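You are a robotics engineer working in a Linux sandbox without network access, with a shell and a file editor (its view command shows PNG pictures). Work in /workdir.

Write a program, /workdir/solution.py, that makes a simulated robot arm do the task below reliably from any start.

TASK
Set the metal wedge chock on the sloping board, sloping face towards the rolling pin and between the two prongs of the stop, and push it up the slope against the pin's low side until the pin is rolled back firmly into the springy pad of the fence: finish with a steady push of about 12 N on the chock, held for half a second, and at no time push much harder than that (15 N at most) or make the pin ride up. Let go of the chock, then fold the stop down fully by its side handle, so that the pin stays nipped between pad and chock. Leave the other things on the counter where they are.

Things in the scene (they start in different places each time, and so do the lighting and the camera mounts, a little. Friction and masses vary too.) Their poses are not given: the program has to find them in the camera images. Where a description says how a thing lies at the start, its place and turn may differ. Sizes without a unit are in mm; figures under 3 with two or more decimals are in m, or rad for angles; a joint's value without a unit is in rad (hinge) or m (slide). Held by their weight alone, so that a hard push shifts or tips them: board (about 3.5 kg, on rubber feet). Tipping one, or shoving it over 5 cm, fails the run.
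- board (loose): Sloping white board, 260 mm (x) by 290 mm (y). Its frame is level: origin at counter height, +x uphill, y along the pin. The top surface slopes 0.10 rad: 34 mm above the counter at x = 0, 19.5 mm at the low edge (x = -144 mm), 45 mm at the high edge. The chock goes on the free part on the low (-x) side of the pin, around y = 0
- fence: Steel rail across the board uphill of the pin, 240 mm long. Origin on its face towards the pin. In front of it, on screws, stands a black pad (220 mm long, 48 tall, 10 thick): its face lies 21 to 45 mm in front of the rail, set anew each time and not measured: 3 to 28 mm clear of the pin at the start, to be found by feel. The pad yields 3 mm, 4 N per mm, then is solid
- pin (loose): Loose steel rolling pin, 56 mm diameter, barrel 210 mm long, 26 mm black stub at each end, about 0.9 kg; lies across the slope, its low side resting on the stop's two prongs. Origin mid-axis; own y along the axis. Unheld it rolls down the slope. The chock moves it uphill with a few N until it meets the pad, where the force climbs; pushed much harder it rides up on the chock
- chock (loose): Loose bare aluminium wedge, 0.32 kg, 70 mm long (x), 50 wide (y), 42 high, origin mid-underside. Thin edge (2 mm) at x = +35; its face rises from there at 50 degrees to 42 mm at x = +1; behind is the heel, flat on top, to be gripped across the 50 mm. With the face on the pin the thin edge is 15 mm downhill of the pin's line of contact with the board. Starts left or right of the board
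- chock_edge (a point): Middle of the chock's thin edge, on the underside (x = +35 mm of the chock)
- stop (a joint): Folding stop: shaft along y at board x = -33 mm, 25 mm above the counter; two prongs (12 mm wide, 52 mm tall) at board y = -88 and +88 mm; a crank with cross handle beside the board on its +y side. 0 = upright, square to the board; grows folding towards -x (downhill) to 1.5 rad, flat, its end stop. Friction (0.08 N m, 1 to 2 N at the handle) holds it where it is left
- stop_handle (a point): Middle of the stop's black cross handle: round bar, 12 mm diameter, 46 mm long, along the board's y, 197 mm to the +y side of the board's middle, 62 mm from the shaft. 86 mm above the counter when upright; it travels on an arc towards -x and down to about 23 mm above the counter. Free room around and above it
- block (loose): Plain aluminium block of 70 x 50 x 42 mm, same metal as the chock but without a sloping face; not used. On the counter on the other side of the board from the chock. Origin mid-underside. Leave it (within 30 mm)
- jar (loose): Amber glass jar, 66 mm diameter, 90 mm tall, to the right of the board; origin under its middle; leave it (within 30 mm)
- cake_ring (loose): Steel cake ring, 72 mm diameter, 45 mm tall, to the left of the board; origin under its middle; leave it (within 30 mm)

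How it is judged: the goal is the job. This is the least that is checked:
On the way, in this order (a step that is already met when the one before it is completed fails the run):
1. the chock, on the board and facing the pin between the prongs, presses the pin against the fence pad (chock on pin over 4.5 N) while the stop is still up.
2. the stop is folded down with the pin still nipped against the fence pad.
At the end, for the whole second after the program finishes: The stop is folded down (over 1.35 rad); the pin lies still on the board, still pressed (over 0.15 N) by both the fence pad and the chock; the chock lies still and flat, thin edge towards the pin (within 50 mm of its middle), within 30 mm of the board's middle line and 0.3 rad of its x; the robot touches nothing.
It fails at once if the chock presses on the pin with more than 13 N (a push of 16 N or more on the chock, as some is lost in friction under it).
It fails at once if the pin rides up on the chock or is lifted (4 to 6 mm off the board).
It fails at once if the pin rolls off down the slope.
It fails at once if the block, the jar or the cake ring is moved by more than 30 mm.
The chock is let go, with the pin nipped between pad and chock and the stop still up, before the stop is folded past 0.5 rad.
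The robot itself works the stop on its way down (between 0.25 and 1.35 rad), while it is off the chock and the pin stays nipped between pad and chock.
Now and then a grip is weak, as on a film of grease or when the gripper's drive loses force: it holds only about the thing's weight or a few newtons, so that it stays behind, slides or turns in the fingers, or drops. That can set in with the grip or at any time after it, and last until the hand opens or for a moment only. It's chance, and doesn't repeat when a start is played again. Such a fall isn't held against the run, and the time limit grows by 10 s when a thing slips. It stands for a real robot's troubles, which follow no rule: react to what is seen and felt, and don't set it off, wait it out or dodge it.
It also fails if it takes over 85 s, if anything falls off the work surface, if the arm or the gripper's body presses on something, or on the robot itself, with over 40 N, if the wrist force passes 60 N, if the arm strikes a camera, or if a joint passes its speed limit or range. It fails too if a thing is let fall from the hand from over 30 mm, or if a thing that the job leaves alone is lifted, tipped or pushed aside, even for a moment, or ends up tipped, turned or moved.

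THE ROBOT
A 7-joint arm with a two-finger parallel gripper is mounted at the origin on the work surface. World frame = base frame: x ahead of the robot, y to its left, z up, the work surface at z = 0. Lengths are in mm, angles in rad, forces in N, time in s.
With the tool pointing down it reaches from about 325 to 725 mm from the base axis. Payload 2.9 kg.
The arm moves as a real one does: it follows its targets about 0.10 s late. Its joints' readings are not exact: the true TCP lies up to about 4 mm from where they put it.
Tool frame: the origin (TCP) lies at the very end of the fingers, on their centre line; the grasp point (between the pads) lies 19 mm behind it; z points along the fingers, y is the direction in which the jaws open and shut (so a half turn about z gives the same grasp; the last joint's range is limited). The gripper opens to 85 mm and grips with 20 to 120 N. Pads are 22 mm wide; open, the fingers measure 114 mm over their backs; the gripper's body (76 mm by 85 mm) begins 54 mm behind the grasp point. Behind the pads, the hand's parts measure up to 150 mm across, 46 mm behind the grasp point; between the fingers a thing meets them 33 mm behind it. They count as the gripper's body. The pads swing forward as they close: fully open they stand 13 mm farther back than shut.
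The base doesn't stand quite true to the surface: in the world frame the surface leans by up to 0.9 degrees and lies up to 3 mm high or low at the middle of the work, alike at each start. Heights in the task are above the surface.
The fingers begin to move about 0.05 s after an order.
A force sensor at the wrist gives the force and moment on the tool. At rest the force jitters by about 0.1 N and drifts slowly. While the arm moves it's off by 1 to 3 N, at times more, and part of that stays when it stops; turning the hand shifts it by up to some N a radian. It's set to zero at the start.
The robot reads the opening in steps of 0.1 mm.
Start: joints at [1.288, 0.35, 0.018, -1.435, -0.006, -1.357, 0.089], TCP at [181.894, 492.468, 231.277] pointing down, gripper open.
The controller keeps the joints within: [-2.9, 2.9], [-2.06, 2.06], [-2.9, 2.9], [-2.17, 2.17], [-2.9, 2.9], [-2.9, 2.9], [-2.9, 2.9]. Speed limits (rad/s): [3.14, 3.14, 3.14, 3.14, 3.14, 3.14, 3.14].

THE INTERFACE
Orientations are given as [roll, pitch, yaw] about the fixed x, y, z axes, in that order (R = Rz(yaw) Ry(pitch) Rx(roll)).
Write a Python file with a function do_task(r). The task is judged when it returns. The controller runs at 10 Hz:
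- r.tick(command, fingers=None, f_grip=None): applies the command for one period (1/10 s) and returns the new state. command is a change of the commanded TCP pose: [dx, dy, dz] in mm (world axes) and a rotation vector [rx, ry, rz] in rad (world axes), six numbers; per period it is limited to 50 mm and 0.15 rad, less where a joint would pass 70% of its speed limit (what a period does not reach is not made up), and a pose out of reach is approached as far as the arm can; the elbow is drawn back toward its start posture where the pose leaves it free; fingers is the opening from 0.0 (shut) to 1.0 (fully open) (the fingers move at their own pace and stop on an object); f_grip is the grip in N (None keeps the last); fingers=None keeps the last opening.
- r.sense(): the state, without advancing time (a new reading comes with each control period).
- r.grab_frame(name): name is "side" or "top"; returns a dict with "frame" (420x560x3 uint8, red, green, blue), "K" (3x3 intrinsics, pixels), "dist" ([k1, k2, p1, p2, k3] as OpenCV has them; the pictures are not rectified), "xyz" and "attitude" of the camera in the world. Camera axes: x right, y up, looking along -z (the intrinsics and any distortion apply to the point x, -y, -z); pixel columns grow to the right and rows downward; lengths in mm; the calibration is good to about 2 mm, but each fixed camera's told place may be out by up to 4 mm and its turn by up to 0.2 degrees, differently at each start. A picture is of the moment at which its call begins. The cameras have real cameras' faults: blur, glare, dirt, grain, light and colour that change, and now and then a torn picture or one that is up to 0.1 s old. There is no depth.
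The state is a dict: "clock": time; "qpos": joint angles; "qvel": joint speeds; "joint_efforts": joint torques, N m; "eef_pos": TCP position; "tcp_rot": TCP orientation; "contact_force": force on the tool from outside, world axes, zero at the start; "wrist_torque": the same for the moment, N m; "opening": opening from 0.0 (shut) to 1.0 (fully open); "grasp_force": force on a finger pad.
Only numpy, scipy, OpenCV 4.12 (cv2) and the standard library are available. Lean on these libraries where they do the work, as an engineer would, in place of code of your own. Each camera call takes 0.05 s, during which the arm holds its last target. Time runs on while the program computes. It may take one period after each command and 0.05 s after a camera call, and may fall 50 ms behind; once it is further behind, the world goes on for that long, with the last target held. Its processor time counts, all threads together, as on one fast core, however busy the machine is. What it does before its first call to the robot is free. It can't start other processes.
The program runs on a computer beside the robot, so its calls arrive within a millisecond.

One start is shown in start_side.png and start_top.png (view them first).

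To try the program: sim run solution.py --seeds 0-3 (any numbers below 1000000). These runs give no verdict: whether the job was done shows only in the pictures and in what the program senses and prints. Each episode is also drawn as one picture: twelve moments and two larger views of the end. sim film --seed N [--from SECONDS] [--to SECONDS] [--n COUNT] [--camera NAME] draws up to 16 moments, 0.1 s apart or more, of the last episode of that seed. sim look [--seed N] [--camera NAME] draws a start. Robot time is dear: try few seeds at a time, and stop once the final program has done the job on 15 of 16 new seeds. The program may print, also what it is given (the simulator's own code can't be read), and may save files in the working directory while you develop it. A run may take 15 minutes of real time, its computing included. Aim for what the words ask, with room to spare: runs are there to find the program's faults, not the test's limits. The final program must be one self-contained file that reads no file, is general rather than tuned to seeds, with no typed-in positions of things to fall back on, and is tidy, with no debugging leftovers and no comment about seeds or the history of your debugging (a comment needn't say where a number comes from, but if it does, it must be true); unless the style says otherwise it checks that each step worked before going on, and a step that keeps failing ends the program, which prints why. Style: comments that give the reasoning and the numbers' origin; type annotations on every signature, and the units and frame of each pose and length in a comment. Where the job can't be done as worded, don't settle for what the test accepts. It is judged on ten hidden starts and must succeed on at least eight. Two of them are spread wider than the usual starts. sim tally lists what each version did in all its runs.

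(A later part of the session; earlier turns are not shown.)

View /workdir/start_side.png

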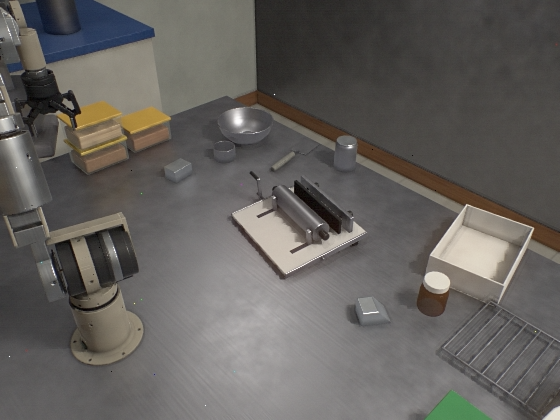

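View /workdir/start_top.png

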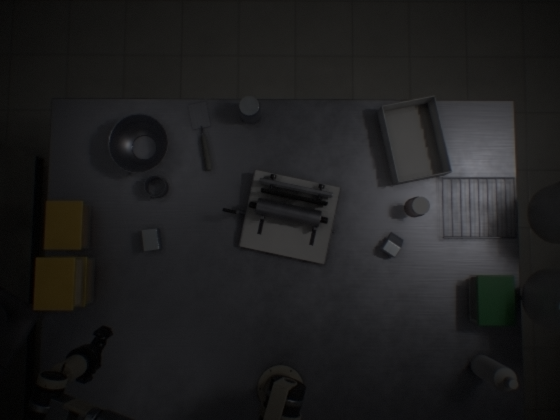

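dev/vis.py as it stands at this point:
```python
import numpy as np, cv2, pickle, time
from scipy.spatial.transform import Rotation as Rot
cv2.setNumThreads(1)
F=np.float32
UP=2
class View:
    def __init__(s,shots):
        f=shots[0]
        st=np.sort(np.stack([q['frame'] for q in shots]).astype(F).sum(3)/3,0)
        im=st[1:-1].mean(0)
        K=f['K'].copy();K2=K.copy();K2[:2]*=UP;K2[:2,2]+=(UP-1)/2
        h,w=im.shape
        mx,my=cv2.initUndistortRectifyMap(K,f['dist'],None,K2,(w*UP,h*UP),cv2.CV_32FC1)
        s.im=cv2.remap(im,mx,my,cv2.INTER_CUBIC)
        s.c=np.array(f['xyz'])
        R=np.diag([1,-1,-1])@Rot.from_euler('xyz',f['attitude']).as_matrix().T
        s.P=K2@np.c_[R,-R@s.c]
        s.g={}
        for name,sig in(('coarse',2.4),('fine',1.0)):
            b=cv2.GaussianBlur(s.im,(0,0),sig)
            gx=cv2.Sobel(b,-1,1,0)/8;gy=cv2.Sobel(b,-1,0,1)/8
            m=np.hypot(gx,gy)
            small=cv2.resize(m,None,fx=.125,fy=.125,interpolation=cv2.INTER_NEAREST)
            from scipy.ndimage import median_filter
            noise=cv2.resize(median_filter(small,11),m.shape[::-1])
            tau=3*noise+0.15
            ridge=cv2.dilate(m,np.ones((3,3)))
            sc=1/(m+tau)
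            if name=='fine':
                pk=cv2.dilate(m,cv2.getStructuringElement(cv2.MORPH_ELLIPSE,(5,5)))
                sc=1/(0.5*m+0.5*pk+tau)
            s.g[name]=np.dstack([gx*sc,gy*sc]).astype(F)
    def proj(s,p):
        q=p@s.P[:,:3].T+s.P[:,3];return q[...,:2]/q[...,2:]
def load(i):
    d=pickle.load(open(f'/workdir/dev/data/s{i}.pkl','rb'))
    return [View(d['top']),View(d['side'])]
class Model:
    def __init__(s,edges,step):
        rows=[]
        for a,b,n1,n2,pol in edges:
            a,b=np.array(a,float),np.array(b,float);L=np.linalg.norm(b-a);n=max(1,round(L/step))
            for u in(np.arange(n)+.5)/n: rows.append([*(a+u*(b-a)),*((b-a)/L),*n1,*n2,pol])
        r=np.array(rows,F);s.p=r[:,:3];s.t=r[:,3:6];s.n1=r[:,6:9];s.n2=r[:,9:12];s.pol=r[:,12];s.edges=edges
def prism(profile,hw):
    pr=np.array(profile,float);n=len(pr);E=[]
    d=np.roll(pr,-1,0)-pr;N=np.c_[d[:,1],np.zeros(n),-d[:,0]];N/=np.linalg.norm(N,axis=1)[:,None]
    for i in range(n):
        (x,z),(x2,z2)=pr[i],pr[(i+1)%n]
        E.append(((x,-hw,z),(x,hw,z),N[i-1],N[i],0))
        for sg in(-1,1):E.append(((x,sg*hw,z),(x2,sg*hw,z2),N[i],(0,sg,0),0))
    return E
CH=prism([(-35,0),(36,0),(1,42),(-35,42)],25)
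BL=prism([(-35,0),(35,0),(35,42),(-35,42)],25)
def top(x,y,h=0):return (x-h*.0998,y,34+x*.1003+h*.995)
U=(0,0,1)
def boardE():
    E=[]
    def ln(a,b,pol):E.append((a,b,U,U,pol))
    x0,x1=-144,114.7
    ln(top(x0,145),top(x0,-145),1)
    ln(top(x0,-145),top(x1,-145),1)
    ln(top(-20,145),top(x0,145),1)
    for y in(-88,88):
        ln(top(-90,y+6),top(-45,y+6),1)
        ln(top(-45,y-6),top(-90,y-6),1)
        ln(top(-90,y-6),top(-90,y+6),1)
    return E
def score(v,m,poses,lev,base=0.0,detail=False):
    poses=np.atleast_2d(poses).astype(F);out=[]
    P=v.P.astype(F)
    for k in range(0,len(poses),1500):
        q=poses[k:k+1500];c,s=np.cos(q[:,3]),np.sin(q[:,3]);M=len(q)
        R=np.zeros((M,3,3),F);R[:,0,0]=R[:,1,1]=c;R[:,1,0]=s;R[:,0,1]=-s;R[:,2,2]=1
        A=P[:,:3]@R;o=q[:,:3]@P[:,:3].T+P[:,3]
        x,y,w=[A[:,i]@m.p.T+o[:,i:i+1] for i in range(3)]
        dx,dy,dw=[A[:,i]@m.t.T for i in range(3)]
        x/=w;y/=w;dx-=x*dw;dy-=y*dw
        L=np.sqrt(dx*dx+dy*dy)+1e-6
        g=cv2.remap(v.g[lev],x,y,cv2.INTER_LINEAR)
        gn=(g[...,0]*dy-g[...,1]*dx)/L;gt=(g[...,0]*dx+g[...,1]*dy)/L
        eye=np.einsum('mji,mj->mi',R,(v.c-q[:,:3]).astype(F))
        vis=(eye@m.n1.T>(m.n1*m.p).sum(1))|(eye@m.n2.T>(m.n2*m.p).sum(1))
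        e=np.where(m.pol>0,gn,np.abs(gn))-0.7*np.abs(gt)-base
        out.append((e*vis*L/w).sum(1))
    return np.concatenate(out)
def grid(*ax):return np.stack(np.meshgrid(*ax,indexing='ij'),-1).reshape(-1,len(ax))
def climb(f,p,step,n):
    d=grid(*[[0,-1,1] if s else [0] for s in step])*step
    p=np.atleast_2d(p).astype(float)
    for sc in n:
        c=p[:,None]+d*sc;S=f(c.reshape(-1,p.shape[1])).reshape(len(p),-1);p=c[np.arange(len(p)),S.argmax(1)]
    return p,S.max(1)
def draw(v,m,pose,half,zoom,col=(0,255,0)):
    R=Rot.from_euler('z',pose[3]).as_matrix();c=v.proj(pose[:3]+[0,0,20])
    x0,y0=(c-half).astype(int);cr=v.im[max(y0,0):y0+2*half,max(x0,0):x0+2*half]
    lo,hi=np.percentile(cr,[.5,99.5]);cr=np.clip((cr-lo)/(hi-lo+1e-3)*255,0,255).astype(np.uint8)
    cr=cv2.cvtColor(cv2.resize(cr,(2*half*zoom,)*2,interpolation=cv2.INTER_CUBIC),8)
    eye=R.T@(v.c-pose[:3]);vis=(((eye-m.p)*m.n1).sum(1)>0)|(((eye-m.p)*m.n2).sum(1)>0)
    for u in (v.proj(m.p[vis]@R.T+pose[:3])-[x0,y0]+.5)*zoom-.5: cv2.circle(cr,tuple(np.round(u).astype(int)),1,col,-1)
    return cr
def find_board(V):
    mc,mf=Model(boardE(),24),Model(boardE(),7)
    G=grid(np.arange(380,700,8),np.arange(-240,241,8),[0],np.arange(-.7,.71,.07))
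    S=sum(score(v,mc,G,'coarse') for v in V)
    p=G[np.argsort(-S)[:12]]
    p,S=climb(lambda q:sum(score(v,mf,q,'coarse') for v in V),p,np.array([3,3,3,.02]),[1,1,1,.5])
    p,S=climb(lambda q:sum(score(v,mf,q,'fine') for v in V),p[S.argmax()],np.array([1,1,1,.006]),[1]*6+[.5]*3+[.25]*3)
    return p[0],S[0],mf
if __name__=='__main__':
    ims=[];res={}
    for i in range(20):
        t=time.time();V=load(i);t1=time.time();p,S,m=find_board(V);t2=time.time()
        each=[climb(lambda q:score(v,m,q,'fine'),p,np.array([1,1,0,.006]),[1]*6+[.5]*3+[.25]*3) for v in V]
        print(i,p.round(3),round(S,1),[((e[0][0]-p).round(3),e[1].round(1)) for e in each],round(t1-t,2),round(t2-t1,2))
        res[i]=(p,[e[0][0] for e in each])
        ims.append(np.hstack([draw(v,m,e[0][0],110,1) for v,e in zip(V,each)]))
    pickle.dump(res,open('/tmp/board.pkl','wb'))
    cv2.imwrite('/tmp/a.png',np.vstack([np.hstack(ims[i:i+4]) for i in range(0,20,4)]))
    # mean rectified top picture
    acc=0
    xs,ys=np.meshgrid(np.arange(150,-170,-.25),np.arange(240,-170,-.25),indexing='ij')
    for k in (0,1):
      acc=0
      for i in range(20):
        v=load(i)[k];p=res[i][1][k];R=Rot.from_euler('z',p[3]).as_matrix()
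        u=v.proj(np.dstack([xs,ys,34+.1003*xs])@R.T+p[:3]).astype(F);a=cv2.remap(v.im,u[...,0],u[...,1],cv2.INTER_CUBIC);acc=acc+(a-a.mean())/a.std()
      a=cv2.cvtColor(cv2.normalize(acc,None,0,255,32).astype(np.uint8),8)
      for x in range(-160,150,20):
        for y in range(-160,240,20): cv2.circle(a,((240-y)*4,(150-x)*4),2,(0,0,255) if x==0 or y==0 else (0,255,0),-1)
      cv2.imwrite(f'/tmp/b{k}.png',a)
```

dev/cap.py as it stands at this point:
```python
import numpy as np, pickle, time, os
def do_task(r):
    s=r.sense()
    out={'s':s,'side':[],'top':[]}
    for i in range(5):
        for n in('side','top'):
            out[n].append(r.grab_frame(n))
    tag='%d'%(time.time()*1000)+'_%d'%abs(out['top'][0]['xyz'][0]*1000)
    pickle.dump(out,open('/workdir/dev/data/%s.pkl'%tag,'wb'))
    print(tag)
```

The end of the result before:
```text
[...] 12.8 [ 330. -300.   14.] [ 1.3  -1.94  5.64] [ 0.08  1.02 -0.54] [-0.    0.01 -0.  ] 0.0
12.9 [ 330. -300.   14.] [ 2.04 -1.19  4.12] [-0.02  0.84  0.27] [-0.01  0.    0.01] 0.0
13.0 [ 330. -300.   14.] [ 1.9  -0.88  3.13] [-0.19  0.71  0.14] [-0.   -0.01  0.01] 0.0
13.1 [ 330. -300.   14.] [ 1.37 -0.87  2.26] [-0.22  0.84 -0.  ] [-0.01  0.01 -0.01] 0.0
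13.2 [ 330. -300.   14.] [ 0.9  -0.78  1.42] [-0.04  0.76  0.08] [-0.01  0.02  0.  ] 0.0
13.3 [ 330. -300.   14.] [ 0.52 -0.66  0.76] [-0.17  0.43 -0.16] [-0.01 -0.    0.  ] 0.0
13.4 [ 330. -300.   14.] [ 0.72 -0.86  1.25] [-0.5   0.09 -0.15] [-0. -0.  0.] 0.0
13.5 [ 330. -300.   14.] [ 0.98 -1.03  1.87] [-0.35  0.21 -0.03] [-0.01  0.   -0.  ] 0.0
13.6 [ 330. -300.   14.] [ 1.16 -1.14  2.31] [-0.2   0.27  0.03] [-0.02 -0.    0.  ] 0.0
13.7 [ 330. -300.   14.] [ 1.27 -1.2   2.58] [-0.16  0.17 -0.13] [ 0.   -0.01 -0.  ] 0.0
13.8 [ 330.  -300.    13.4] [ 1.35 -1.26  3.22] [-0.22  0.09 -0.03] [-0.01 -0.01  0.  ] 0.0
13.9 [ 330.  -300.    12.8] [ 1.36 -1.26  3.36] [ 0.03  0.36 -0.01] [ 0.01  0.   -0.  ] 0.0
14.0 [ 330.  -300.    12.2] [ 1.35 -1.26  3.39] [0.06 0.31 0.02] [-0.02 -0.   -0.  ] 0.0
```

```bash
cd /workdir; python3 -c "
import numpy as np
P=np.array([(331,399,4.25),(561,327,2.95),(321,99,2.55),(331,-301,-.55),(601,-241,-1.15)])
A=np.c_[np.ones(5),P[:,:2]];c=np.linalg.lstsq(A,P[:,2],rcond=None)[0];print(c,A@c-P[:,2])"
cat > solution.py <<'E'
"""Nip the rolling pin between the fence pad and the chock, then fold the stop.

Things are found by fitting their edges to both cameras' pictures; every
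contact (board, pad, end stop) is found by feel.

Units: mm, rad, N, s. Frames:
  world    the robot's base frame.
  counter  the world, tilted and raised so that the counter is z = 0. All
           poses and forces are in this frame unless a comment says otherwise.
  board    level, on the counter, +x uphill, y along the pin.
  slope    the board's top surface: origin above the board's, x up the slope.
  chock    origin mid-underside, +x towards the thin edge.
A "placement" is a row [x, y, z, yaw] (mm, rad) in some parent frame.
"""
from __future__ import annotations

from dataclasses import dataclass
from typing import Any, Callable, Sequence

import cv2
import numpy as np
from scipy.ndimage import median_filter
from scipy.spatial.transform import Rotation

Array = np.ndarray
Vector = Sequence[float] | Array

cv2.setNumThreads(1)


class StepFailed(Exception):
    """A step cannot be completed; the message says why."""


# ------------------------------------------------------------------ geometry

@dataclass(frozen=True)
class Pose:
    """A frame in its parent frame: origin p (mm) and orientation rot."""
    p: Array
    rot: Rotation

    def __mul__(self, child: Pose) -> Pose:
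        return Pose(self.apply(child.p), self.rot * child.rot)

    def apply(self, points: Vector) -> Array:
        return self.rot.apply(points) + self.p

    def inv(self) -> Pose:
        return Pose(-self.rot.inv().apply(self.p), self.rot.inv())

    def raised(self, height: float) -> Pose:
        """The same pose, `height` mm further along the parent's z."""
        return Pose(self.p + [0, 0, height], self.rot)

    @property
    def yaw(self) -> float:
        x_axis = self.rot.apply([1, 0, 0])
        return float(np.arctan2(x_axis[1], x_axis[0]))


def pose(x: float = 0, y: float = 0, z: float = 0, yaw: float = 0,
         pitch: float = 0, roll: float = 0) -> Pose:
    """Pose from a position (mm) and angles (rad) in the parent frame."""
    return Pose(np.array([x, y, z], float), Rotation.from_euler("xyz", [roll, pitch, yaw]))


def grid(*axes: Vector) -> Array:
    """Every combination of the axes' values, one per row."""
    return np.stack(np.meshgrid(*axes, indexing="ij"), -1).reshape(-1, len(axes)).astype(float)


# The counter in the world frame. The base's lean is alike at each start; this
# is the plane through five fingertip touches spread over the work area.
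COUNTER = pose(z=2.9, pitch=0.0036, roll=0.0068)

# From the task's description (mm, rad).
SLOPE_ANGLE = 0.10
SLOPE = pose(z=34, pitch=-SLOPE_ANGLE)      # slope frame in the board frame
BOARD_LOW, BOARD_HIGH, BOARD_HALF_WIDTH = -144.7, 115.3, 145.0   # slope frame
PRONG_Y = 88.0                              # board frame
SHAFT = np.array([-33.0, 197.0, 25.0])      # shaft's axis at the handle's y, board frame
CRANK = 62.0                                # shaft to handle
STOP_FLAT = 1.5                             # the stop's end of travel
PIN_RADIUS = 28.0
CHOCK_TO_PIN = 50.0     # chock origin to pin axis along the slope when they touch (35 + 15)
CHOCK_WEIGHT = 3.1      # N, 0.32 kg
CHOCK_WIDTH = 50.0
FULL_OPENING = 85.0

# Measured in the top camera's pictures (mm).
SLOT_END, SLOT_HALF_WIDTH = -90.0, 6.0      # dark slots the prongs fold into, slope frame
STUB_RADIUS = 10.0


def handle_point(angle: float) -> Array:
    """Middle of the handle (mm, board frame) with the stop at `angle`."""
    lean = angle + SLOPE_ANGLE              # upright is square to the slope
    return SHAFT + CRANK * np.array([-np.sin(lean), 0, np.cos(lean)])


# -------------------------------------------------------------------- vision

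@dataclass(frozen=True)
class Edge:
    """A straight edge from a to b (mm, the thing's frame), seen if either of
    the two faces that meet there (outward normals) is turned to the camera."""
    a: Vector
    b: Vector
    normals: tuple[Vector, Vector] | None = None    # None: always seen
    bright_left: bool = False       # known to be brighter on the left, going from a to b


class EdgeModel:
    """A thing's edges as sample points about `spacing` mm apart."""

    def __init__(self, edges: list[Edge], spacing: float) -> None:
        rows = []
        for edge in edges:
            a, along = np.array(edge.a, float), np.subtract(edge.b, edge.a)
            length = np.linalg.norm(along)
            count = max(1, round(length / spacing))
            n1, n2 = edge.normals or (np.zeros(3), np.zeros(3))
            rows += [[*(a + along * (i + 0.5) / count), *(along / length), *n1, *n2,
                      edge.bright_left] for i in range(count)]
        table = np.array(rows, np.float32)
        self.points, self.tangents, self.n1, self.n2 = np.split(table[:, :12], 4, axis=1)
        self.signed = table[:, 12] > 0


def prism_edges(profile: list[tuple[float, float]]) -> list[Edge]:
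    """Edges of an anticlockwise (x, z) profile (mm) drawn out to the chock's width."""
    corners = np.array(profile, float)
    sides = np.roll(corners, -1, axis=0) - corners
    normals = [np.array([dz, 0, -dx]) for dx, dz in sides]
    half = CHOCK_WIDTH / 2
    edges = []
    for i, ((x, z), (dx, dz)) in enumerate(zip(corners, sides)):
        edges.append(Edge((x, -half, z), (x, half, z), (normals[i - 1], normals[i])))
        edges += [Edge((x, y, z), (x + dx, y, z + dz), (normals[i], (0, y, 0)))
                  for y in (-half, half)]
    return edges


def board_edges() -> list[Edge]:
    """The white top's outline and slots where nothing hides them (board frame)."""
    outlines = [[(-20, BOARD_HALF_WIDTH), (BOARD_LOW, BOARD_HALF_WIDTH),
                 (BOARD_LOW, -BOARD_HALF_WIDTH), (BOARD_HIGH, -BOARD_HALF_WIDTH)]]
    for y in (-PRONG_Y, PRONG_Y):
        right, left = y - SLOT_HALF_WIDTH, y + SLOT_HALF_WIDTH
        outlines.append([(-45, right), (SLOT_END, right), (SLOT_END, left), (-45, left)])
    return [Edge(SLOPE.apply([*a, 0]), SLOPE.apply([*b, 0]), bright_left=True)
            for line in outlines for a, b in zip(line, line[1:])]


def black_rod_edges(sight: Array, radius: float, y_from: float, y_to: float) -> list[Edge]:
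    """The two outlines of a black rod on the y axis (mm), seen along `sight`."""
    side = np.cross([0, 1, 0], sight)
    side *= radius / np.linalg.norm(side)
    a, b = np.array([0, y_from, 0]), np.array([0, y_to, 0])
    return [Edge(a + side, b + side, bright_left=True), Edge(b - side, a - side, bright_left=True)]


def rim_edges(radius: float, y: float) -> list[Edge]:
    """A circle round the y axis (mm), as a polygon."""
    turn = np.linspace(0, 2 * np.pi, round(1.5 * radius))
    ring = np.c_[radius * np.cos(turn), np.full(len(turn), y), radius * np.sin(turn)]
    return [Edge(a, b) for a, b in zip(ring, ring[1:])]


# The chock's 2 mm thin edge is under a pixel, so its face is run down to z = 0.
CHOCK_EDGES = prism_edges([(-35, 0), (36, 0), (1, 42), (-35, 42)])
BLOCK_EDGES = prism_edges([(-35, 0), (35, 0), (35, 42), (-35, 42)])
# Each thing has a sparse model for searching and a dense one for fitting.
CHOCK = EdgeModel(CHOCK_EDGES, 14), EdgeModel(CHOCK_EDGES, 4)
BLOCK = EdgeModel(BLOCK_EDGES, 14), EdgeModel(BLOCK_EDGES, 4)
BOARD = EdgeModel(board_edges(), 24), EdgeModel(board_edges(), 7)


class View:
    """One camera's picture, undistorted, as maps of edge direction and strength."""

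    ZOOM = 2            # a pixel is 2 to 3.5 mm, so work on a finer raster
    WINDOW = 192        # side of a close-up, in zoomed pixels

    def __init__(self, shots: list[dict[str, Any]], shift: Array,
                 around: Array | None = None) -> None:
        """`shift` (mm) corrects the camera's told place; `around` (mm) asks
        for a quick close-up of that point. Both are in the counter frame."""
        shot = shots[0]
        roll, pitch, yaw = shot["attitude"]
        self.camera = COUNTER.inv() * pose(*shot["xyz"], yaw, pitch, roll) * pose(roll=np.pi)
        self.camera = Pose(self.camera.p + shift, self.camera.rot)
        self.k = np.diag([self.ZOOM, self.ZOOM, 1.0]) @ shot["K"]
        size = tuple(self.ZOOM * n for n in shot["frame"].shape[1::-1])
        if around is not None:
            pixel = self.k @ self.camera.inv().apply(around)
            self.k[:2, 2] -= pixel[:2] / pixel[2] - self.WINDOW / 2
            size = (self.WINDOW, self.WINDOW)
        maps = cv2.initUndistortRectifyMap(shot["K"], shot["dist"], None, self.k, size, cv2.CV_32FC1)
        greys = [cv2.remap(cv2.cvtColor(s["frame"].astype(np.float32), cv2.COLOR_RGB2GRAY),
                           *maps, cv2.INTER_CUBIC) for s in shots]
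        if len(greys) >= 3:     # drop each pixel's extremes: grain and torn pictures
            greys = np.sort(greys, axis=0)[1:-1]
        self.grey = np.mean(greys, axis=0)
        self.coarse = self._edge_map(blur=2.4, reach=1)
        self.fine = self._edge_map(blur=1.0, reach=5)

    def _edge_map(self, blur: float, reach: int) -> Array:
        """Gradient, scaled so that any edge well above the local grain counts
        about 1, however bright the light. Scaling by the strongest gradient
        within `reach` pixels keeps the peak on the edge itself."""
        smooth = cv2.GaussianBlur(self.grey, (0, 0), blur)
        gx, gy = cv2.Sobel(smooth, -1, 1, 0) / 8, cv2.Sobel(smooth, -1, 0, 1) / 8
        strength = cv2.magnitude(gx, gy)
        grain = cv2.resize(median_filter(strength[::8, ::8], 11), strength.shape[::-1])
        peak = cv2.dilate(strength, cv2.getStructuringElement(cv2.MORPH_ELLIPSE, (reach, reach)))
        scale = (strength + peak) / 2 + 3 * grain + 0.15
        return cv2.merge([gx / scale, gy / scale])

    def score(self, model: EdgeModel, placements: Array, parent: Pose, fine: bool = True) -> Array:
        """How well the model's edges lie on the picture's, for each placement in `parent`."""
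        to_camera = self.camera.inv() * parent
        matrix = (self.k @ np.c_[to_camera.rot.as_matrix(), to_camera.p]).astype(np.float32)
        eye_in_parent = to_camera.inv().p.astype(np.float32)
        scores = []
        for start in range(0, len(placements), 1500):       # batches that fit the cache
            batch = placements[start:start + 1500].astype(np.float32)
            turn = Rotation.from_rotvec(batch[:, 3:] * [0, 0, 1]).as_matrix().astype(np.float32)
            linear, origin = matrix[:, :3] @ turn, batch[:, :3] @ matrix[:, :3].T + matrix[:, 3]
            u, v, depth = (linear[:, i] @ model.points.T + origin[:, i:i + 1] for i in range(3))
            du, dv, d_depth = (linear[:, i] @ model.tangents.T for i in range(3))
            u, v = u / depth, v / depth
            du, dv = (du - u * d_depth) / depth, (dv - v * d_depth) / depth     # pixels per mm
            g = cv2.remap(self.fine if fine else self.coarse, u, v, cv2.INTER_LINEAR)
            across, along = g[..., 0] * dv - g[..., 1] * du, g[..., 0] * du + g[..., 1] * dv
            eye = np.einsum("mji,mj->mi", turn, eye_in_parent - batch[:, :3])
            seen = ((eye @ model.n1.T >= (model.n1 * model.points).sum(1))
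                    | (eye @ model.n2.T >= (model.n2 * model.points).sum(1)))
            # A gradient along the edge is clutter, and an edge that is
            # missing costs a little, so a bigger outline gains nothing by size.
            evidence = (np.where(model.signed, across, np.abs(across))
                        - 0.7 * np.abs(along) - 0.12 * np.hypot(du, dv))
            scores.append((evidence * seen).sum(1))
        return np.concatenate(scores)


def scorer(views: list[View], model: EdgeModel, parent: Pose,
           fine: bool = True) -> Callable[[Array], Array]:
    """The views' summed score, as a function of placements in `parent`."""
    return lambda placements: sum(v.score(model, placements, parent, fine) for v in views)


def climb(score: Callable[[Array], Array], starts: Array, step: Vector,
          scales: Vector) -> tuple[Array, Array]:
    """Pattern search from many placements at once; returns them and their scores."""
    moves = grid(*([0, -s, s] if s else [0] for s in step))
    best = np.atleast_2d(starts)
    for scale in scales:
        trials = best[:, None] + moves * scale
        values = score(trials.reshape(-1, 4)).reshape(len(best), -1)
        best = trials[np.arange(len(best)), values.argmax(1)]
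    return best, values.max(1)


@dataclass(frozen=True)
class Match:
    """A thing's pose (counter frame) and the score of its fit."""
    pose: Pose
    score: float


def search(views: list[View], models: tuple[EdgeModel, EdgeModel], candidates: Array,
           parent: Pose) -> Match:
    """Best fit of the chock or block, starting from placements in `parent`."""
    sparse, dense = models
    rough = scorer(views, sparse, parent, fine=False)
    peaks = candidates[np.argsort(-rough(candidates))[:600]]
    starts = []
    while len(peaks) and len(starts) < 24:      # the best few that differ from each other
        starts.append(peaks[0])
        peaks = peaks[np.any(np.abs(peaks - peaks[0]) > [9, 9, 9, 0.3], axis=1)]
    fits, _ = climb(rough, np.array(starts), [2, 2, 0, 0.07], [1, 1])
    fits, _ = climb(scorer(views, dense, parent), fits, [1.5, 1.5, 0, 0.04], [1, 1, 1, 0.5])
    # Away from the board the cameras still differ by a few mm: let each settle alone.
    own, scores = zip(*(climb(scorer([v], dense, parent), fits, [0.8, 0.8, 0, 0.015], [1, 1, 1, 0.5])
                        for v in views))
    best = int(np.sum(scores, axis=0).argmax())
    weights = np.maximum(np.array(scores)[:, best], 1)      # a washed-out view counts little
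    placement = np.average(np.array(own)[:, best], axis=0, weights=weights)
    return Match(parent * pose(*placement), float(np.sum(scores, axis=0)[best]))


class Eyes:
    """Finds the things of the task. The board is found first, and the cameras
    are then shifted to agree on it."""

    CAMERAS = ("top", "side")
    YAWS = np.arange(-12, 12) * np.pi / 12
    MIN_BOARD_SCORE = 35.0
    MIN_CHOCK_SCORE = 22.0

    def __init__(self, r: Any) -> None:
        self.r = r
        self.shifts = {name: np.zeros(3) for name in self.CAMERAS}      # mm, counter frame
        self.board = pose()                     # board frame in the counter frame
        self.pin_y = 0.0                        # mm, board frame

    @property
    def slope(self) -> Pose:
        return self.board * SLOPE

    def view(self, name: str, shots: int, around: Array | None = None) -> View:
        return View([self.r.grab_frame(name) for _ in range(shots)], self.shifts[name], around)

    def views(self) -> list[View]:
        return [self.view(name, 5) for name in self.CAMERAS]

    def find_board(self) -> list[View]:
        """Locates the board; returns the views, now in agreement."""
        views, counter = self.views(), pose()
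        sparse, dense = BOARD
        # Anywhere in reach, with uphill within 0.8 rad of straight ahead.
        candidates = grid(np.arange(380, 740, 8), np.arange(-280, 281, 8), [0], np.arange(-0.8, 0.8, 0.07))
        starts = candidates[np.argsort(-scorer(views, sparse, counter, False)(candidates))[:12]]
        fits, scores = climb(scorer(views, dense, counter, False), starts, [3, 3, 0, 0.02], [1, 1, 1, 0.5])
        # The cameras' errors (4 mm and 0.2 degrees each) put them up to 15 mm apart.
        nearby = fits[scores.argmax()] + grid(np.arange(-16, 17, 2), np.arange(-16, 17, 2), [0], [-0.015, 0, 0.015])
        own, total = [], 0.0
        for view in views:
            score = scorer([view], dense, counter)
            fit, value = climb(score, nearby[score(nearby).argmax()], [1, 1, 0, 0.005], [1, 1, 1, 0.5, 0.5, 0.25, 0.25])
            own.append(fit[0])
            total += value[0]
        if total < self.MIN_BOARD_SCORE:
            raise StepFailed("the board cannot be made out")
        mean = np.mean(own, axis=0)
        self.board = pose(*mean)
        for name, view, fit in zip(self.CAMERAS, views, own):
            self.shifts[name] = self.shifts[name] + (mean - fit)[:3]
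            view.camera = Pose(view.camera.p + (mean - fit)[:3], view.camera.rot)
        return views

    def _beside_board(self, side: int, yaws: Array) -> Array:
        """Placements in reach on the counter, left (+1) or right (-1) of the board."""
        spots = grid(np.arange(250, 730, 6), np.arange(-580, 581, 6), [0], [0])
        radius = np.hypot(spots[:, 0], spots[:, 1])
        beside = side * self.board.inv().apply(spots[:, :3])[:, 1] > BOARD_HALF_WIDTH + CHOCK_WIDTH / 2
        spots = spots[beside & (radius > 325) & (radius < 760)]
        return (spots[:, None] + grid([0], [0], [0], yaws)).reshape(-1, 4)

    def find_chock(self, views: list[View]) -> Pose:
        """The chock at the start. It and the block lie on opposite sides, so
        both ways round are scored and the block's fit helps to decide."""
        chocks = [search(views, CHOCK, self._beside_board(side, self.YAWS), pose()) for side in (1, -1)]
        blocks = [search(views, BLOCK, self._beside_board(side, self.YAWS[:12]), pose()) for side in (-1, 1)]
        totals = [chock.score + block.score for chock, block in zip(chocks, blocks)]
        chock = chocks[int(np.argmax(totals))]
        if chock.score < self.MIN_CHOCK_SCORE or abs(totals[0] - totals[1]) < 3:
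            raise StepFailed("the chock cannot be made out, or told from the block")
        return chock.pose

    def refind_chock(self, near: Array) -> Pose:
        """The chock after a slip, standing on the counter or on the board's
        free part within 120 mm of `near` (mm, counter frame)."""
        views, matches = self.views(), []
        span = np.arange(-120, 121, 5)
        for surface, on_board in ((self.board, False), (self.slope, True)):
            x, y, _ = surface.inv().apply(near)
            spots = grid(x + span, y + span, [0], self.YAWS)
            over_board = (spots[:, 0] > BOARD_LOW) & (np.abs(spots[:, 1]) < BOARD_HALF_WIDTH)
            spots = spots[over_board & (spots[:, 0] < -10) if on_board else ~over_board]
            if len(spots):
                matches.append(search(views, CHOCK, spots, surface))
        best = max(matches, key=lambda match: match.score)
        if best.score < self.MIN_CHOCK_SCORE:
            raise StepFailed("the chock is not to be seen standing on its underside")
        return best.pose

    def pin_x(self, shots: int) -> float:
        """Where the pin's axis is (mm up the slope frame's x), from its right
        end, which the arm does not hide from the side camera."""
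        end = self.slope.apply([15, -118, PIN_RADIUS])
        view = self.view("side", shots, end)
        sight = self.slope.rot.inv().apply(end - view.camera.p)
        model = EdgeModel(black_rod_edges(sight, STUB_RADIUS, -131, -107)
                          + rim_edges(STUB_RADIUS, -131) + rim_edges(PIN_RADIUS, -105), 3)
        score = scorer([view], model, self.slope)
        candidates = grid(np.arange(-6, 40, 1.5), np.arange(-21, 22, 1.5), [PIN_RADIUS], [0])
        fit, _ = climb(score, candidates[score(candidates).argmax()], [1, 1, 0, 0], [1, 0.5, 0.5, 0.25, 0.12, 0.06])
        return float(fit[0, 0])

    def stop_angle(self) -> float:
        """The stop's angle (rad), from where its black handle is seen on its arc."""
        angles = np.arange(-0.06, STOP_FLAT + 0.07, 0.02)
        placements = np.array([[*handle_point(angle), 0] for angle in angles])
        middle = self.board.apply(handle_point(STOP_FLAT / 2))
        total = np.zeros(len(angles))
        for name in self.CAMERAS:
            view = self.view(name, 3, middle)
            sight = self.board.rot.inv().apply(middle - view.camera.p)
            model = EdgeModel(black_rod_edges(sight, 6, -21, 21), 3)
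            total += view.score(model, placements, self.board, fine=False)
        return float(angles[total.argmax()])


# ----------------------------------------------------------------------- arm

class Arm:
    """The hand's commanded pose and what it feels, in the counter frame."""

    def __init__(self, r: Any) -> None:
        self.r = r
        self.state = r.sense()
        self.target = self.measured
        self.opening = FULL_OPENING     # mm, as ordered
        self.grip = 20.0                # N, as ordered

    @property
    def measured(self) -> Pose:
        world = Pose(np.array(self.state["eef_pos"]), Rotation.from_euler("xyz", self.state["tcp_rot"]))
        return COUNTER.inv() * world

    @property
    def force(self) -> Array:
        """Force on the hand from outside (N), not zeroed."""
        return COUNTER.rot.inv().apply(self.state["contact_force"])

    @property
    def gap(self) -> float:
        """Measured opening (mm)."""
        return FULL_OPENING * self.state["opening"]

    def step(self, target: Pose) -> None:
        """Commands `target` for one period."""
        shift = target.p - self.target.p
        turn = (target.rot * self.target.rot.inv()).as_rotvec()
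        self.state = self.r.tick(COUNTER.rot.apply([shift, turn]).ravel(),
                                 self.opening / FULL_OPENING, self.grip)
        self.target = target

    def nudge(self, shift: Vector) -> None:
        self.step(Pose(self.target.p + shift, self.target.rot))

    def rest(self, ticks: int) -> Array:
        """Holds still; returns the mean force (N) meanwhile."""
        forces = []
        for _ in range(ticks):
            self.step(self.target)
            forces.append(self.force)
        return np.mean(forces, axis=0)

    def move(self, goal: Pose, speed: float = 300.0, abort: Callable[[], bool] | None = None) -> bool:
        """Straight move with soft ends, at a mean of `speed` mm/s and 0.8 rad/s
        at most. Returns False if it was cut short because `abort` came true."""
        start = self.target
        shift, turn = goal.p - start.p, (goal.rot * start.rot.inv()).as_rotvec()
        distance = np.linalg.norm(shift)
        seconds = max(distance / speed, np.linalg.norm(turn) / 0.8, 0.08 * np.sqrt(distance), 0.1)
        for phase in np.linspace(0, np.pi, int(np.ceil(10 * seconds)) + 1)[1:]:
            part = (1 - np.cos(phase)) / 2
            self.step(Pose(start.p + part * shift, Rotation.from_rotvec(part * turn) * start.rot))
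            if abort and abort():
                return False
        return True

    def arrive(self) -> None:
        """Waits for the hand to reach its target. The controller drops what
        it cannot do in a period, so a lasting error is commanded again."""
        goal = self.target
        for _ in range(3):
            for _ in range(10):
                self.rest(1)
                error = goal.inv() * self.measured
                if np.linalg.norm(error.p) < 1.0 and error.rot.magnitude() < 0.004:
                    return
            self.target = self.measured
            self.move(goal)
        if np.linalg.norm(error.p) > 4.0:
            raise StepFailed(f"the arm cannot reach {goal.p.round()}")

    def fingers(self, opening: float, grip: float | None = None) -> None:
        """Opens or shuts to `opening` (mm) and waits until the fingers stand still."""
        self.opening, self.grip = opening, grip or self.grip
        self.rest(2)
        for _ in range(15):
            before = self.gap
            self.rest(1)
            if abs(self.gap - before) < 0.3:
                return

    def lower(self, goal: Pose) -> bool:
        """Comes down on `goal` slowly; False if the fingers land on something."""
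        zero = self.force
        return self.move(goal, 35.0, abort=lambda: self.force[2] - zero[2] > 8.0)


# ---------------------------------------------------------------------- task

# Hand in the chock frame: pads on the heel, 7 mm behind the centre of mass
# (x = -7 mm, from the profile), tips clear of the ground. It leans by the
# slope's angle so that it stands upright on the board, where reach is shortest.
GRASP = pose(x=-14, z=8, pitch=SLOPE_ANGLE, roll=np.pi)
CHOCK_OPENING = 78.0    # mm: 14 a side for camera and arm error
CHOCK_GRIP = 60.0       # N: ample for a 12 N push
TRAVEL_HEIGHT = 150.0   # mm: the empty hand's tips clear the jar, fence and handle
CARRY_HEIGHT = 52.0     # mm under the chock: clears the ring, yet a drop is short
LANE_X = -100.0         # mm, board frame: a chock here passes below prongs and handle
SET_X = -CHOCK_TO_PIN - 13.0    # mm, slope frame: 13 mm short of the pin (at x = 0)

PUSH = 12.0             # N along the slope
PRESS = 1.5             # N on to the board, so that the chock bears on it as it will when let go
ATTEMPTS = 4


class Job:
    """The steps of the task, each checked before the next."""

    def __init__(self, r: Any) -> None:
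        self.eyes = Eyes(r)
        self.chock = self.eyes.find_chock(self.eyes.find_board())
        self.board, self.slope = self.eyes.board, self.eyes.slope
        self.arm = Arm(r)       # after looking, when the arm has settled on its first target
        self.zero = np.zeros(3)     # N: the sensor's reading with nothing on the hand

    def load(self) -> Array:
        """Force the hand puts on what it holds (N, slope frame)."""
        return self.slope.rot.inv().apply(self.zero - self.arm.force)

    def holds_chock(self) -> bool:
        return abs(self.arm.gap - CHOCK_WIDTH) < 4.0

    def travel(self, goal: Pose) -> None:
        """Takes the empty hand up, across, and to `goal`."""
        arm = self.arm
        if arm.target.p[2] < TRAVEL_HEIGHT - 1:
            arm.move(arm.target.raised(TRAVEL_HEIGHT - arm.target.p[2]), 200.0)
        above = goal.raised(max(0.0, TRAVEL_HEIGHT - goal.p[2]))
        # A straight line from one side to the other would pass too near the base.
        middle = (arm.target.p + above.p) / 2
        radius = np.hypot(*middle[:2])
        if radius < 380:
            middle[:2] *= 450 / radius
            arm.move(Pose(middle, Rotation.concatenate([arm.target.rot, above.rot]).mean()), 400.0)
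        arm.move(above, 400.0)
        arm.move(goal, 200.0)
        arm.arrive()

    def stand_aside(self) -> None:
        """Moves the hand to where it hides the board's left half from neither camera."""
        self.travel(self.board * pose(LANE_X - 20, 340, 200, roll=np.pi, yaw=np.pi / 4))

    def grip_chock(self) -> bool:
        arm, grasp = self.arm, self.chock * GRASP
        arm.opening = CHOCK_OPENING
        self.travel(grasp.raised(42))
        if not arm.lower(grasp):
            return False
        arm.arrive()
        self.zero = arm.rest(3)
        arm.fingers(0.0, 20.0)      # gently first: the pads drag the chock to their middle
        arm.fingers(0.0, CHOCK_GRIP)
        return self.holds_chock()

    def carry_chock(self) -> bool:
        """Lifts the chock and takes it, low down, to just above its place."""
        arm = self.arm
        start = self.board.inv() * self.chock
        x, y, _ = start.p
        route = [self.chock.raised(CARRY_HEIGHT - self.chock.p[2])]
        if x > LANE_X and abs(y) > BOARD_HALF_WIDTH:    # down past the handle before turning in
            route.append(self.board * pose(LANE_X, np.sign(y) * max(abs(y), 310), CARRY_HEIGHT, start.yaw))
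        route += [self.board * pose(LANE_X, 0, CARRY_HEIGHT, pitch=-SLOPE_ANGLE),
                  self.slope * pose(SET_X, z=7)]
        for waypoint in route:
            if not arm.move(waypoint * GRASP, 200.0, abort=lambda: not self.holds_chock()):
                return False
        arm.arrive()
        return self.holds_chock()

    def set_chock_down(self) -> bool:
        """Lowers the chock until the board takes its weight. Touching early
        means that it has slid or turned in the fingers."""
        arm = self.arm
        self.zero = arm.rest(5) + [0, 0, CHOCK_WEIGHT]
        down = self.slope.rot.apply([0, 0, -1])
        while self.load()[2] > CHOCK_WEIGHT / 2:
            if self.held_chock().p[2] < -6 or not self.holds_chock():
                return False
            arm.nudge(0.4 * down)
        print('touch', self.held_chock().p)
        return self.held_chock().p[2] < 3.5

    def held_chock(self) -> Pose:
        """Where the chock is (slope frame) if it has not moved in the fingers."""
        return self.slope.inv() * self.arm.measured * GRASP.inv()

    def slide(self, advance: float) -> None:
        """One period of sliding the chock `advance` mm up the slope, giving
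        way sideways and keeping it pressed on the board. The hand is about
        15 N/mm stiff and late, so 0.015 mm/N a period does not ring."""
        _, sideways, upward = self.load()
        give = np.clip(0.015 * np.array([-sideways, -upward - PRESS]), -0.15, 0.15)
        self.arm.nudge(self.slope.rot.apply([advance, *give]))

    def push_home(self) -> bool:
        """Pushes until the force has stood at PUSH for over half a second.
        False if the chock slides in the fingers."""
        steady = lagging = 0
        for tick in range(250):
            shortfall = PUSH - self.load()[0]
            steady = steady + 1 if abs(shortfall) < 0.8 else 0
            if steady >= 8:
                return True
            self.slide(float(np.clip(0.05 * shortfall, -0.3, 0.45)))
            if tick % 6 == 5 and shortfall > 4:
                lag = self.held_chock().p[0] + CHOCK_TO_PIN - self.eyes.pin_x(1)
                print('lag', round(lag, 1), self.held_chock().p.round(1))
                lagging = lagging + 1 if lag > 11 else 0
            if lagging >= 2 or not self.holds_chock():
                return False
        return False

    def let_go(self) -> bool:
        """Eases off, so that the pad does not kick the chock back, and lifts
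        the hand away. True if the pin stays in the pad."""
        arm = self.arm
        pressed = self.eyes.pin_x(4)
        for _ in range(20):
            if self.load()[0] < 3.0:
                break
            self.slide(-0.1)
        eased = self.eyes.pin_x(4)
        arm.fingers(CHOCK_OPENING, 20.0)
        opened = self.eyes.pin_x(4)
        arm.move(arm.target.raised(60), 100.0)
        print('pin', pressed, eased, opened, self.eyes.pin_x(4))
        return True

    def nip_pin(self) -> None:
        for _ in range(ATTEMPTS):
            if (self.grip_chock() and self.carry_chock() and self.set_chock_down()
                    and self.push_home() and self.let_go()):
                return
            raise StepFailed("dev")

    def fold_once(self, angle: float) -> None:
        """Takes the handle at `angle` (rad) and leads it down to the end stop."""
        arm = self.arm
        # Jaws across the bar, tips 8 mm past its axis.
        hand = pose(pitch=-0.12) * pose(z=-8, yaw=np.pi / 2, roll=np.pi)
        # Aim a little ahead on the arc: shutting off centre then folds the
        # stop, and does not force it the other way.
        angle += 0.05
        grasp = self.board * pose(*handle_point(angle)) * hand
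        arm.opening = 45.0
        self.travel(grasp.raised(22))
        if not arm.lower(grasp):
            return
        zero = arm.rest(3)
        arm.fingers(0.0, 20.0)
        print('handle gap', arm.gap)
        while angle < STOP_FLAT + 0.25 and 8.0 < arm.gap < 16.0:
            force = self.board.rot.inv().apply(arm.force - zero)
            outward = (handle_point(angle) - SHAFT) / CRANK
            forward = np.cross(outward, [0, 1, 0])
            if force @ forward < -9.0:
                break
            turn = 0.04 if angle < 1.35 else 0.01
            give = np.clip(0.04 * (force - (force @ forward) * forward), -0.6, 0.6)
            arm.nudge(self.board.rot.apply(handle_point(angle + turn) - handle_point(angle) + give))
            angle += turn
        print('fold end', angle, (self.board.inv() * arm.measured).p)
        arm.nudge([0, 0, 0.5])
        arm.fingers(36.0)

    def fold_stop(self) -> None:
        angle = 0.0
        for _ in range(1):
            self.fold_once(angle)
            self.stand_aside()
            angle = self.eyes.stop_angle()
            print('stop', angle, 'pin', self.eyes.pin_x(4))


def do_task(r: Any) -> None:
    try:
        job = Job(r)
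        print('board', job.board.p, job.board.yaw, 'chock', job.chock.p, job.chock.yaw, job.eyes.pin_x(3), job.eyes.stop_angle())
        job.nip_pin()
        job.fold_stop()
    except StepFailed as failure:
        print(f"Stopped: {failure}.")
E
cat > dev/wrap.py <<'E'

# ---- development logging
_do = do_task
def do_task(r):
    import pickle, sys, time
    L=[];Fr=[];jobs=[]
    class R:
        def sense(s): return r.sense()
        def grab_frame(s,n):
            f=r.grab_frame(n);Fr.append((r.sense()['clock'],n,f));return f
        def tick(s,c,f=None,g=None):
            st=r.tick(c,f,g);fr=sys._getframe();name='';job=None
            while fr:
                o=fr.f_locals.get('self')
                if isinstance(o,Job):
                    job=o
                    if fr.f_code.co_name not in('nip_pin','fold_stop'):name=fr.f_code.co_name
                fr=fr.f_back
            if job and not jobs:jobs.append(job)
            L.append((name,np.array(c),st,job.zero.copy() if job else None));return st
    try:_do(R())
    finally:
        b=jobs[0].board if jobs else pose()
        tag='%d_%d'%(time.time()*1000,b.p[0]*10);print(tag)
        pickle.dump(dict(L=L,F=Fr,board=(*b.p,b.yaw)),open('/workdir/dev/data/%s.pkl'%tag,'wb'))
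E
cat > dev/run.sh <<'E'
#!/bin/bash
cd /workdir; cat solution.py dev/wrap.py $2 > dev/logged.py
sim run dev/logged.py --seeds $1 | tee /tmp/out.txt
awk '/^seed/{s=$2; sub(":","",s)} /^ *[0-9]+_[0-9]+$/{print s,$1}' /tmp/out.txt | while read s t; do mv dev/data/$t.pkl dev/data/r$s.pkl; done
E
cat > dev/plot.py <<'E'
import sys,pickle,numpy as np
sys.path.insert(0,'/workdir');from solution import *
np.set_printoptions(precision=2,suppress=True,linewidth=200,formatter={'float':lambda x:'%7.2f'%x})
d=pickle.load(open(f'/workdir/dev/data/r{sys.argv[1]}.pkl','rb'));b=pose(*d['board']);last=None
for n,c,s,z in d['L']:
    fr=b if n=='fold_once' else b*SLOPE
    if n in sys.argv[2:] or n!=last:
        W=COUNTER*fr
        print('%5.1f %-14s'%(s['clock'],n),W.rot.inv().apply(c[:3]),W.inv().apply(s['eef_pos']),fr.rot.inv().apply(z-COUNTER.rot.inv().apply(s['contact_force'])),'%.1f %.0f'%(s['opening']*85,s['grasp_force']),'%.2f'%W.rot.inv().apply(s['wrist_torque'])[1])
    last=n
E
chmod +x dev/run.sh
cat > dev/off.py <<'E'
import sys,pickle,time,itertools;sys.path.insert(0,'/workdir')
from solution import *
import solution
np.set_printoptions(precision=2,suppress=True)
class R:
    def __init__(s,d):s.i={n:itertools.cycle(d[n]) for n in('top','side')}
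    def grab_frame(s,n):return next(s.i[n])
S=solution.search
def ss(*a):
    m=S(*a);sc.append(round(m.score));return m
solution.search=ss
for i in range(int(sys.argv[1]),int(sys.argv[2])):
    e=Eyes(R(pickle.load(open(f'/workdir/dev/data/s{i}.pkl','rb'))));t=time.time();sc=[]
    try:c=e.find_chock(e.find_board())
    except StepFailed as x:print(i,x,sc);continue
    t1=time.time();px=np.array([e.pin_x(1) for _ in range(5)]);t2=time.time()
    print(i,e.board.p,'%.2f'%e.board.yaw,c.p,'%.2f'%c.yaw,sc,abs(sc[0]+sc[2]-sc[1]-sc[3]),px,'%.2f %.2f  %.1f %.3f'%(e.pin_x(4),e.stop_angle(),t1-t,(t2-t1)/5))
E
OMP_NUM_THREADS=1 OPENBLAS_NUM_THREADS=1 python3 dev/off.py 0 20
```

```text
[ 2.97024876 -0.00408262  0.0069116 ] [ 0.12663059 -0.01000841 -0.20602459  0.08850727  0.00089515]
0 [ 591.12 -147.12    0.  ] -0.30 [425.97 387.68   0.  ] 0.37 [43, 43, 55, 30] 25 [1.37 1.37 1.37 1.37 1.37] 1.37 0.02  1.6 0.008
1 [511.75  73.5    0.  ] 0.27 [ 420.75 -368.4     0.  ] -0.20 [29, 49, 36, 43] 27 [4.88 4.88 4.88 4.87 4.88] 4.88 -0.06  1.6 0.008
2 [635.75 -75.88   0.  ] -0.25 [480.68 377.96   0.  ] -0.05 [41, 41, 56, 29] 27 [2.56 2.56 2.5  2.56 2.5 ] 2.56 0.00  1.6 0.009
3 [486. -27.   0.] 0.06 [468.22 386.42   0.  ] -0.07 [52, 32, 50, 37] 33 [0.56 0.44 0.38 0.38 0.38] 0.44 -0.06  1.7 0.010
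4 [578.62  80.     0.  ] -0.25 [ 460.7  -364.72    0.  ] -0.10 [36, 53, 37, 44] 24 [0.81 1.06 0.69 0.63 0.81] 0.81 0.02  1.5 0.008
5 [610.12 -46.62   0.  ] -0.13 [ 500.23 -372.73    0.  ] -0.07 [33, 57, 33, 50] 41 [5.37 5.31 5.43 5.56 5.62] 5.38 -0.04  1.5 0.007
6 [619.62  78.88   0.  ] -0.05 [428.29 402.65   0.  ] 0.43 [41, 54, 65, 29] 23 [0.87 0.75 0.87 0.87 0.93] 0.87 0.00  1.7 0.008
7 [635.38   8.88   0.  ] -0.29 [ 487.38 -394.02    0.  ] 0.46 [35, 52, 42, 53] 28 [2.94 2.94 2.94 2.94 2.94] 2.94 0.00  1.7 0.010
8 [529.88 -44.38   0.  ] 0.17 [ 456.89 -396.59    0.  ] -0.39 [31, 50, 35, 49] 33 [2.87 2.75 2.93 2.75 2.75] 2.87 0.00  1.8 0.009
9 [ 556.75 -159.5     0.  ] 0.17 [486.66 399.76   0.  ] -0.60 [39, 41, 61, 33] 26 [3.56 3.69 3.56 3.56 3.69] 3.56 -0.04  1.6 0.008
10 [ 578.62 -145.12    0.  ] -0.21 [479.95 399.48   0.  ] 0.05 [52, 32, 52, 35] 37 [0.37 0.37 0.37 0.37 0.37] 0.37 0.00  1.8 0.009
11 [ 507.62 -139.75    0.  ] -0.25 [ 492.76 -389.62    0.  ] -0.33 [32, 44, 26, 47] 33 [1.93 1.93 1.94 1.93 1.81] 1.93 -0.04  2.1 0.011
12 [504.75 111.75   0.  ] -0.19 [438.39 377.61   0.  ] -0.48 [44, 37, 51, 35] 23 [2.37 2.38 2.38 2.37 2.38] 2.38 -0.04  2.0 0.009
13 [585.88  36.5    0.  ] -0.05 [ 470.76 -391.73    0.  ] -0.41 [33, 47, 32, 52] 34 [2.12 2.06 2.   2.12 2.12] 2.06 -0.02  1.7 0.009
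14 [527.25  23.62   0.  ] -0.06 [ 430.41 -374.31    0.  ] -0.53 [31, 52, 37, 45] 29 [2.25 2.25 2.25 2.25 2.25] 2.25 -0.04  1.6 0.008
15 [560.88  66.75   0.  ] -0.27 [494.61 363.14   0.  ] 0.06 [42, 28, 38, 32] 20 [1.12 1.12 1.12 1.12 1.12] 1.12 -0.02  1.6 0.008
16 [527.38  78.12   0.  ] -0.09 [477.12 400.08   0.  ] -0.44 [43, 38, 55, 36] 24 [2.94 3.   2.94 3.06 3.  ] 2.94 -0.04  2.1 0.012
17 [575.38 -40.88   0.  ] -0.08 [496.23 393.97   0.  ] -0.51 [44, 37, 60, 34] 33 [1.13 1.12 1.25 1.13 1.19] 1.13 0.02  1.8 0.010
18 [576.12 104.75   0.  ] -0.25 [ 428.15 -382.38    0.  ] 0.52 [28, 46, 33, 44] 29 [2.19 2.25 2.31 2.25 2.31] 2.25 -0.04  1.8 0.014
19 [ 516.5 -125.     0. ] -0.20 [ 491.31 -380.8     0.  ] 0.41 [37, 45, 37, 51] 22 [1.31 1.31 1.31 1.31 1.31] 1.31 0.00  2.2 0.011
```

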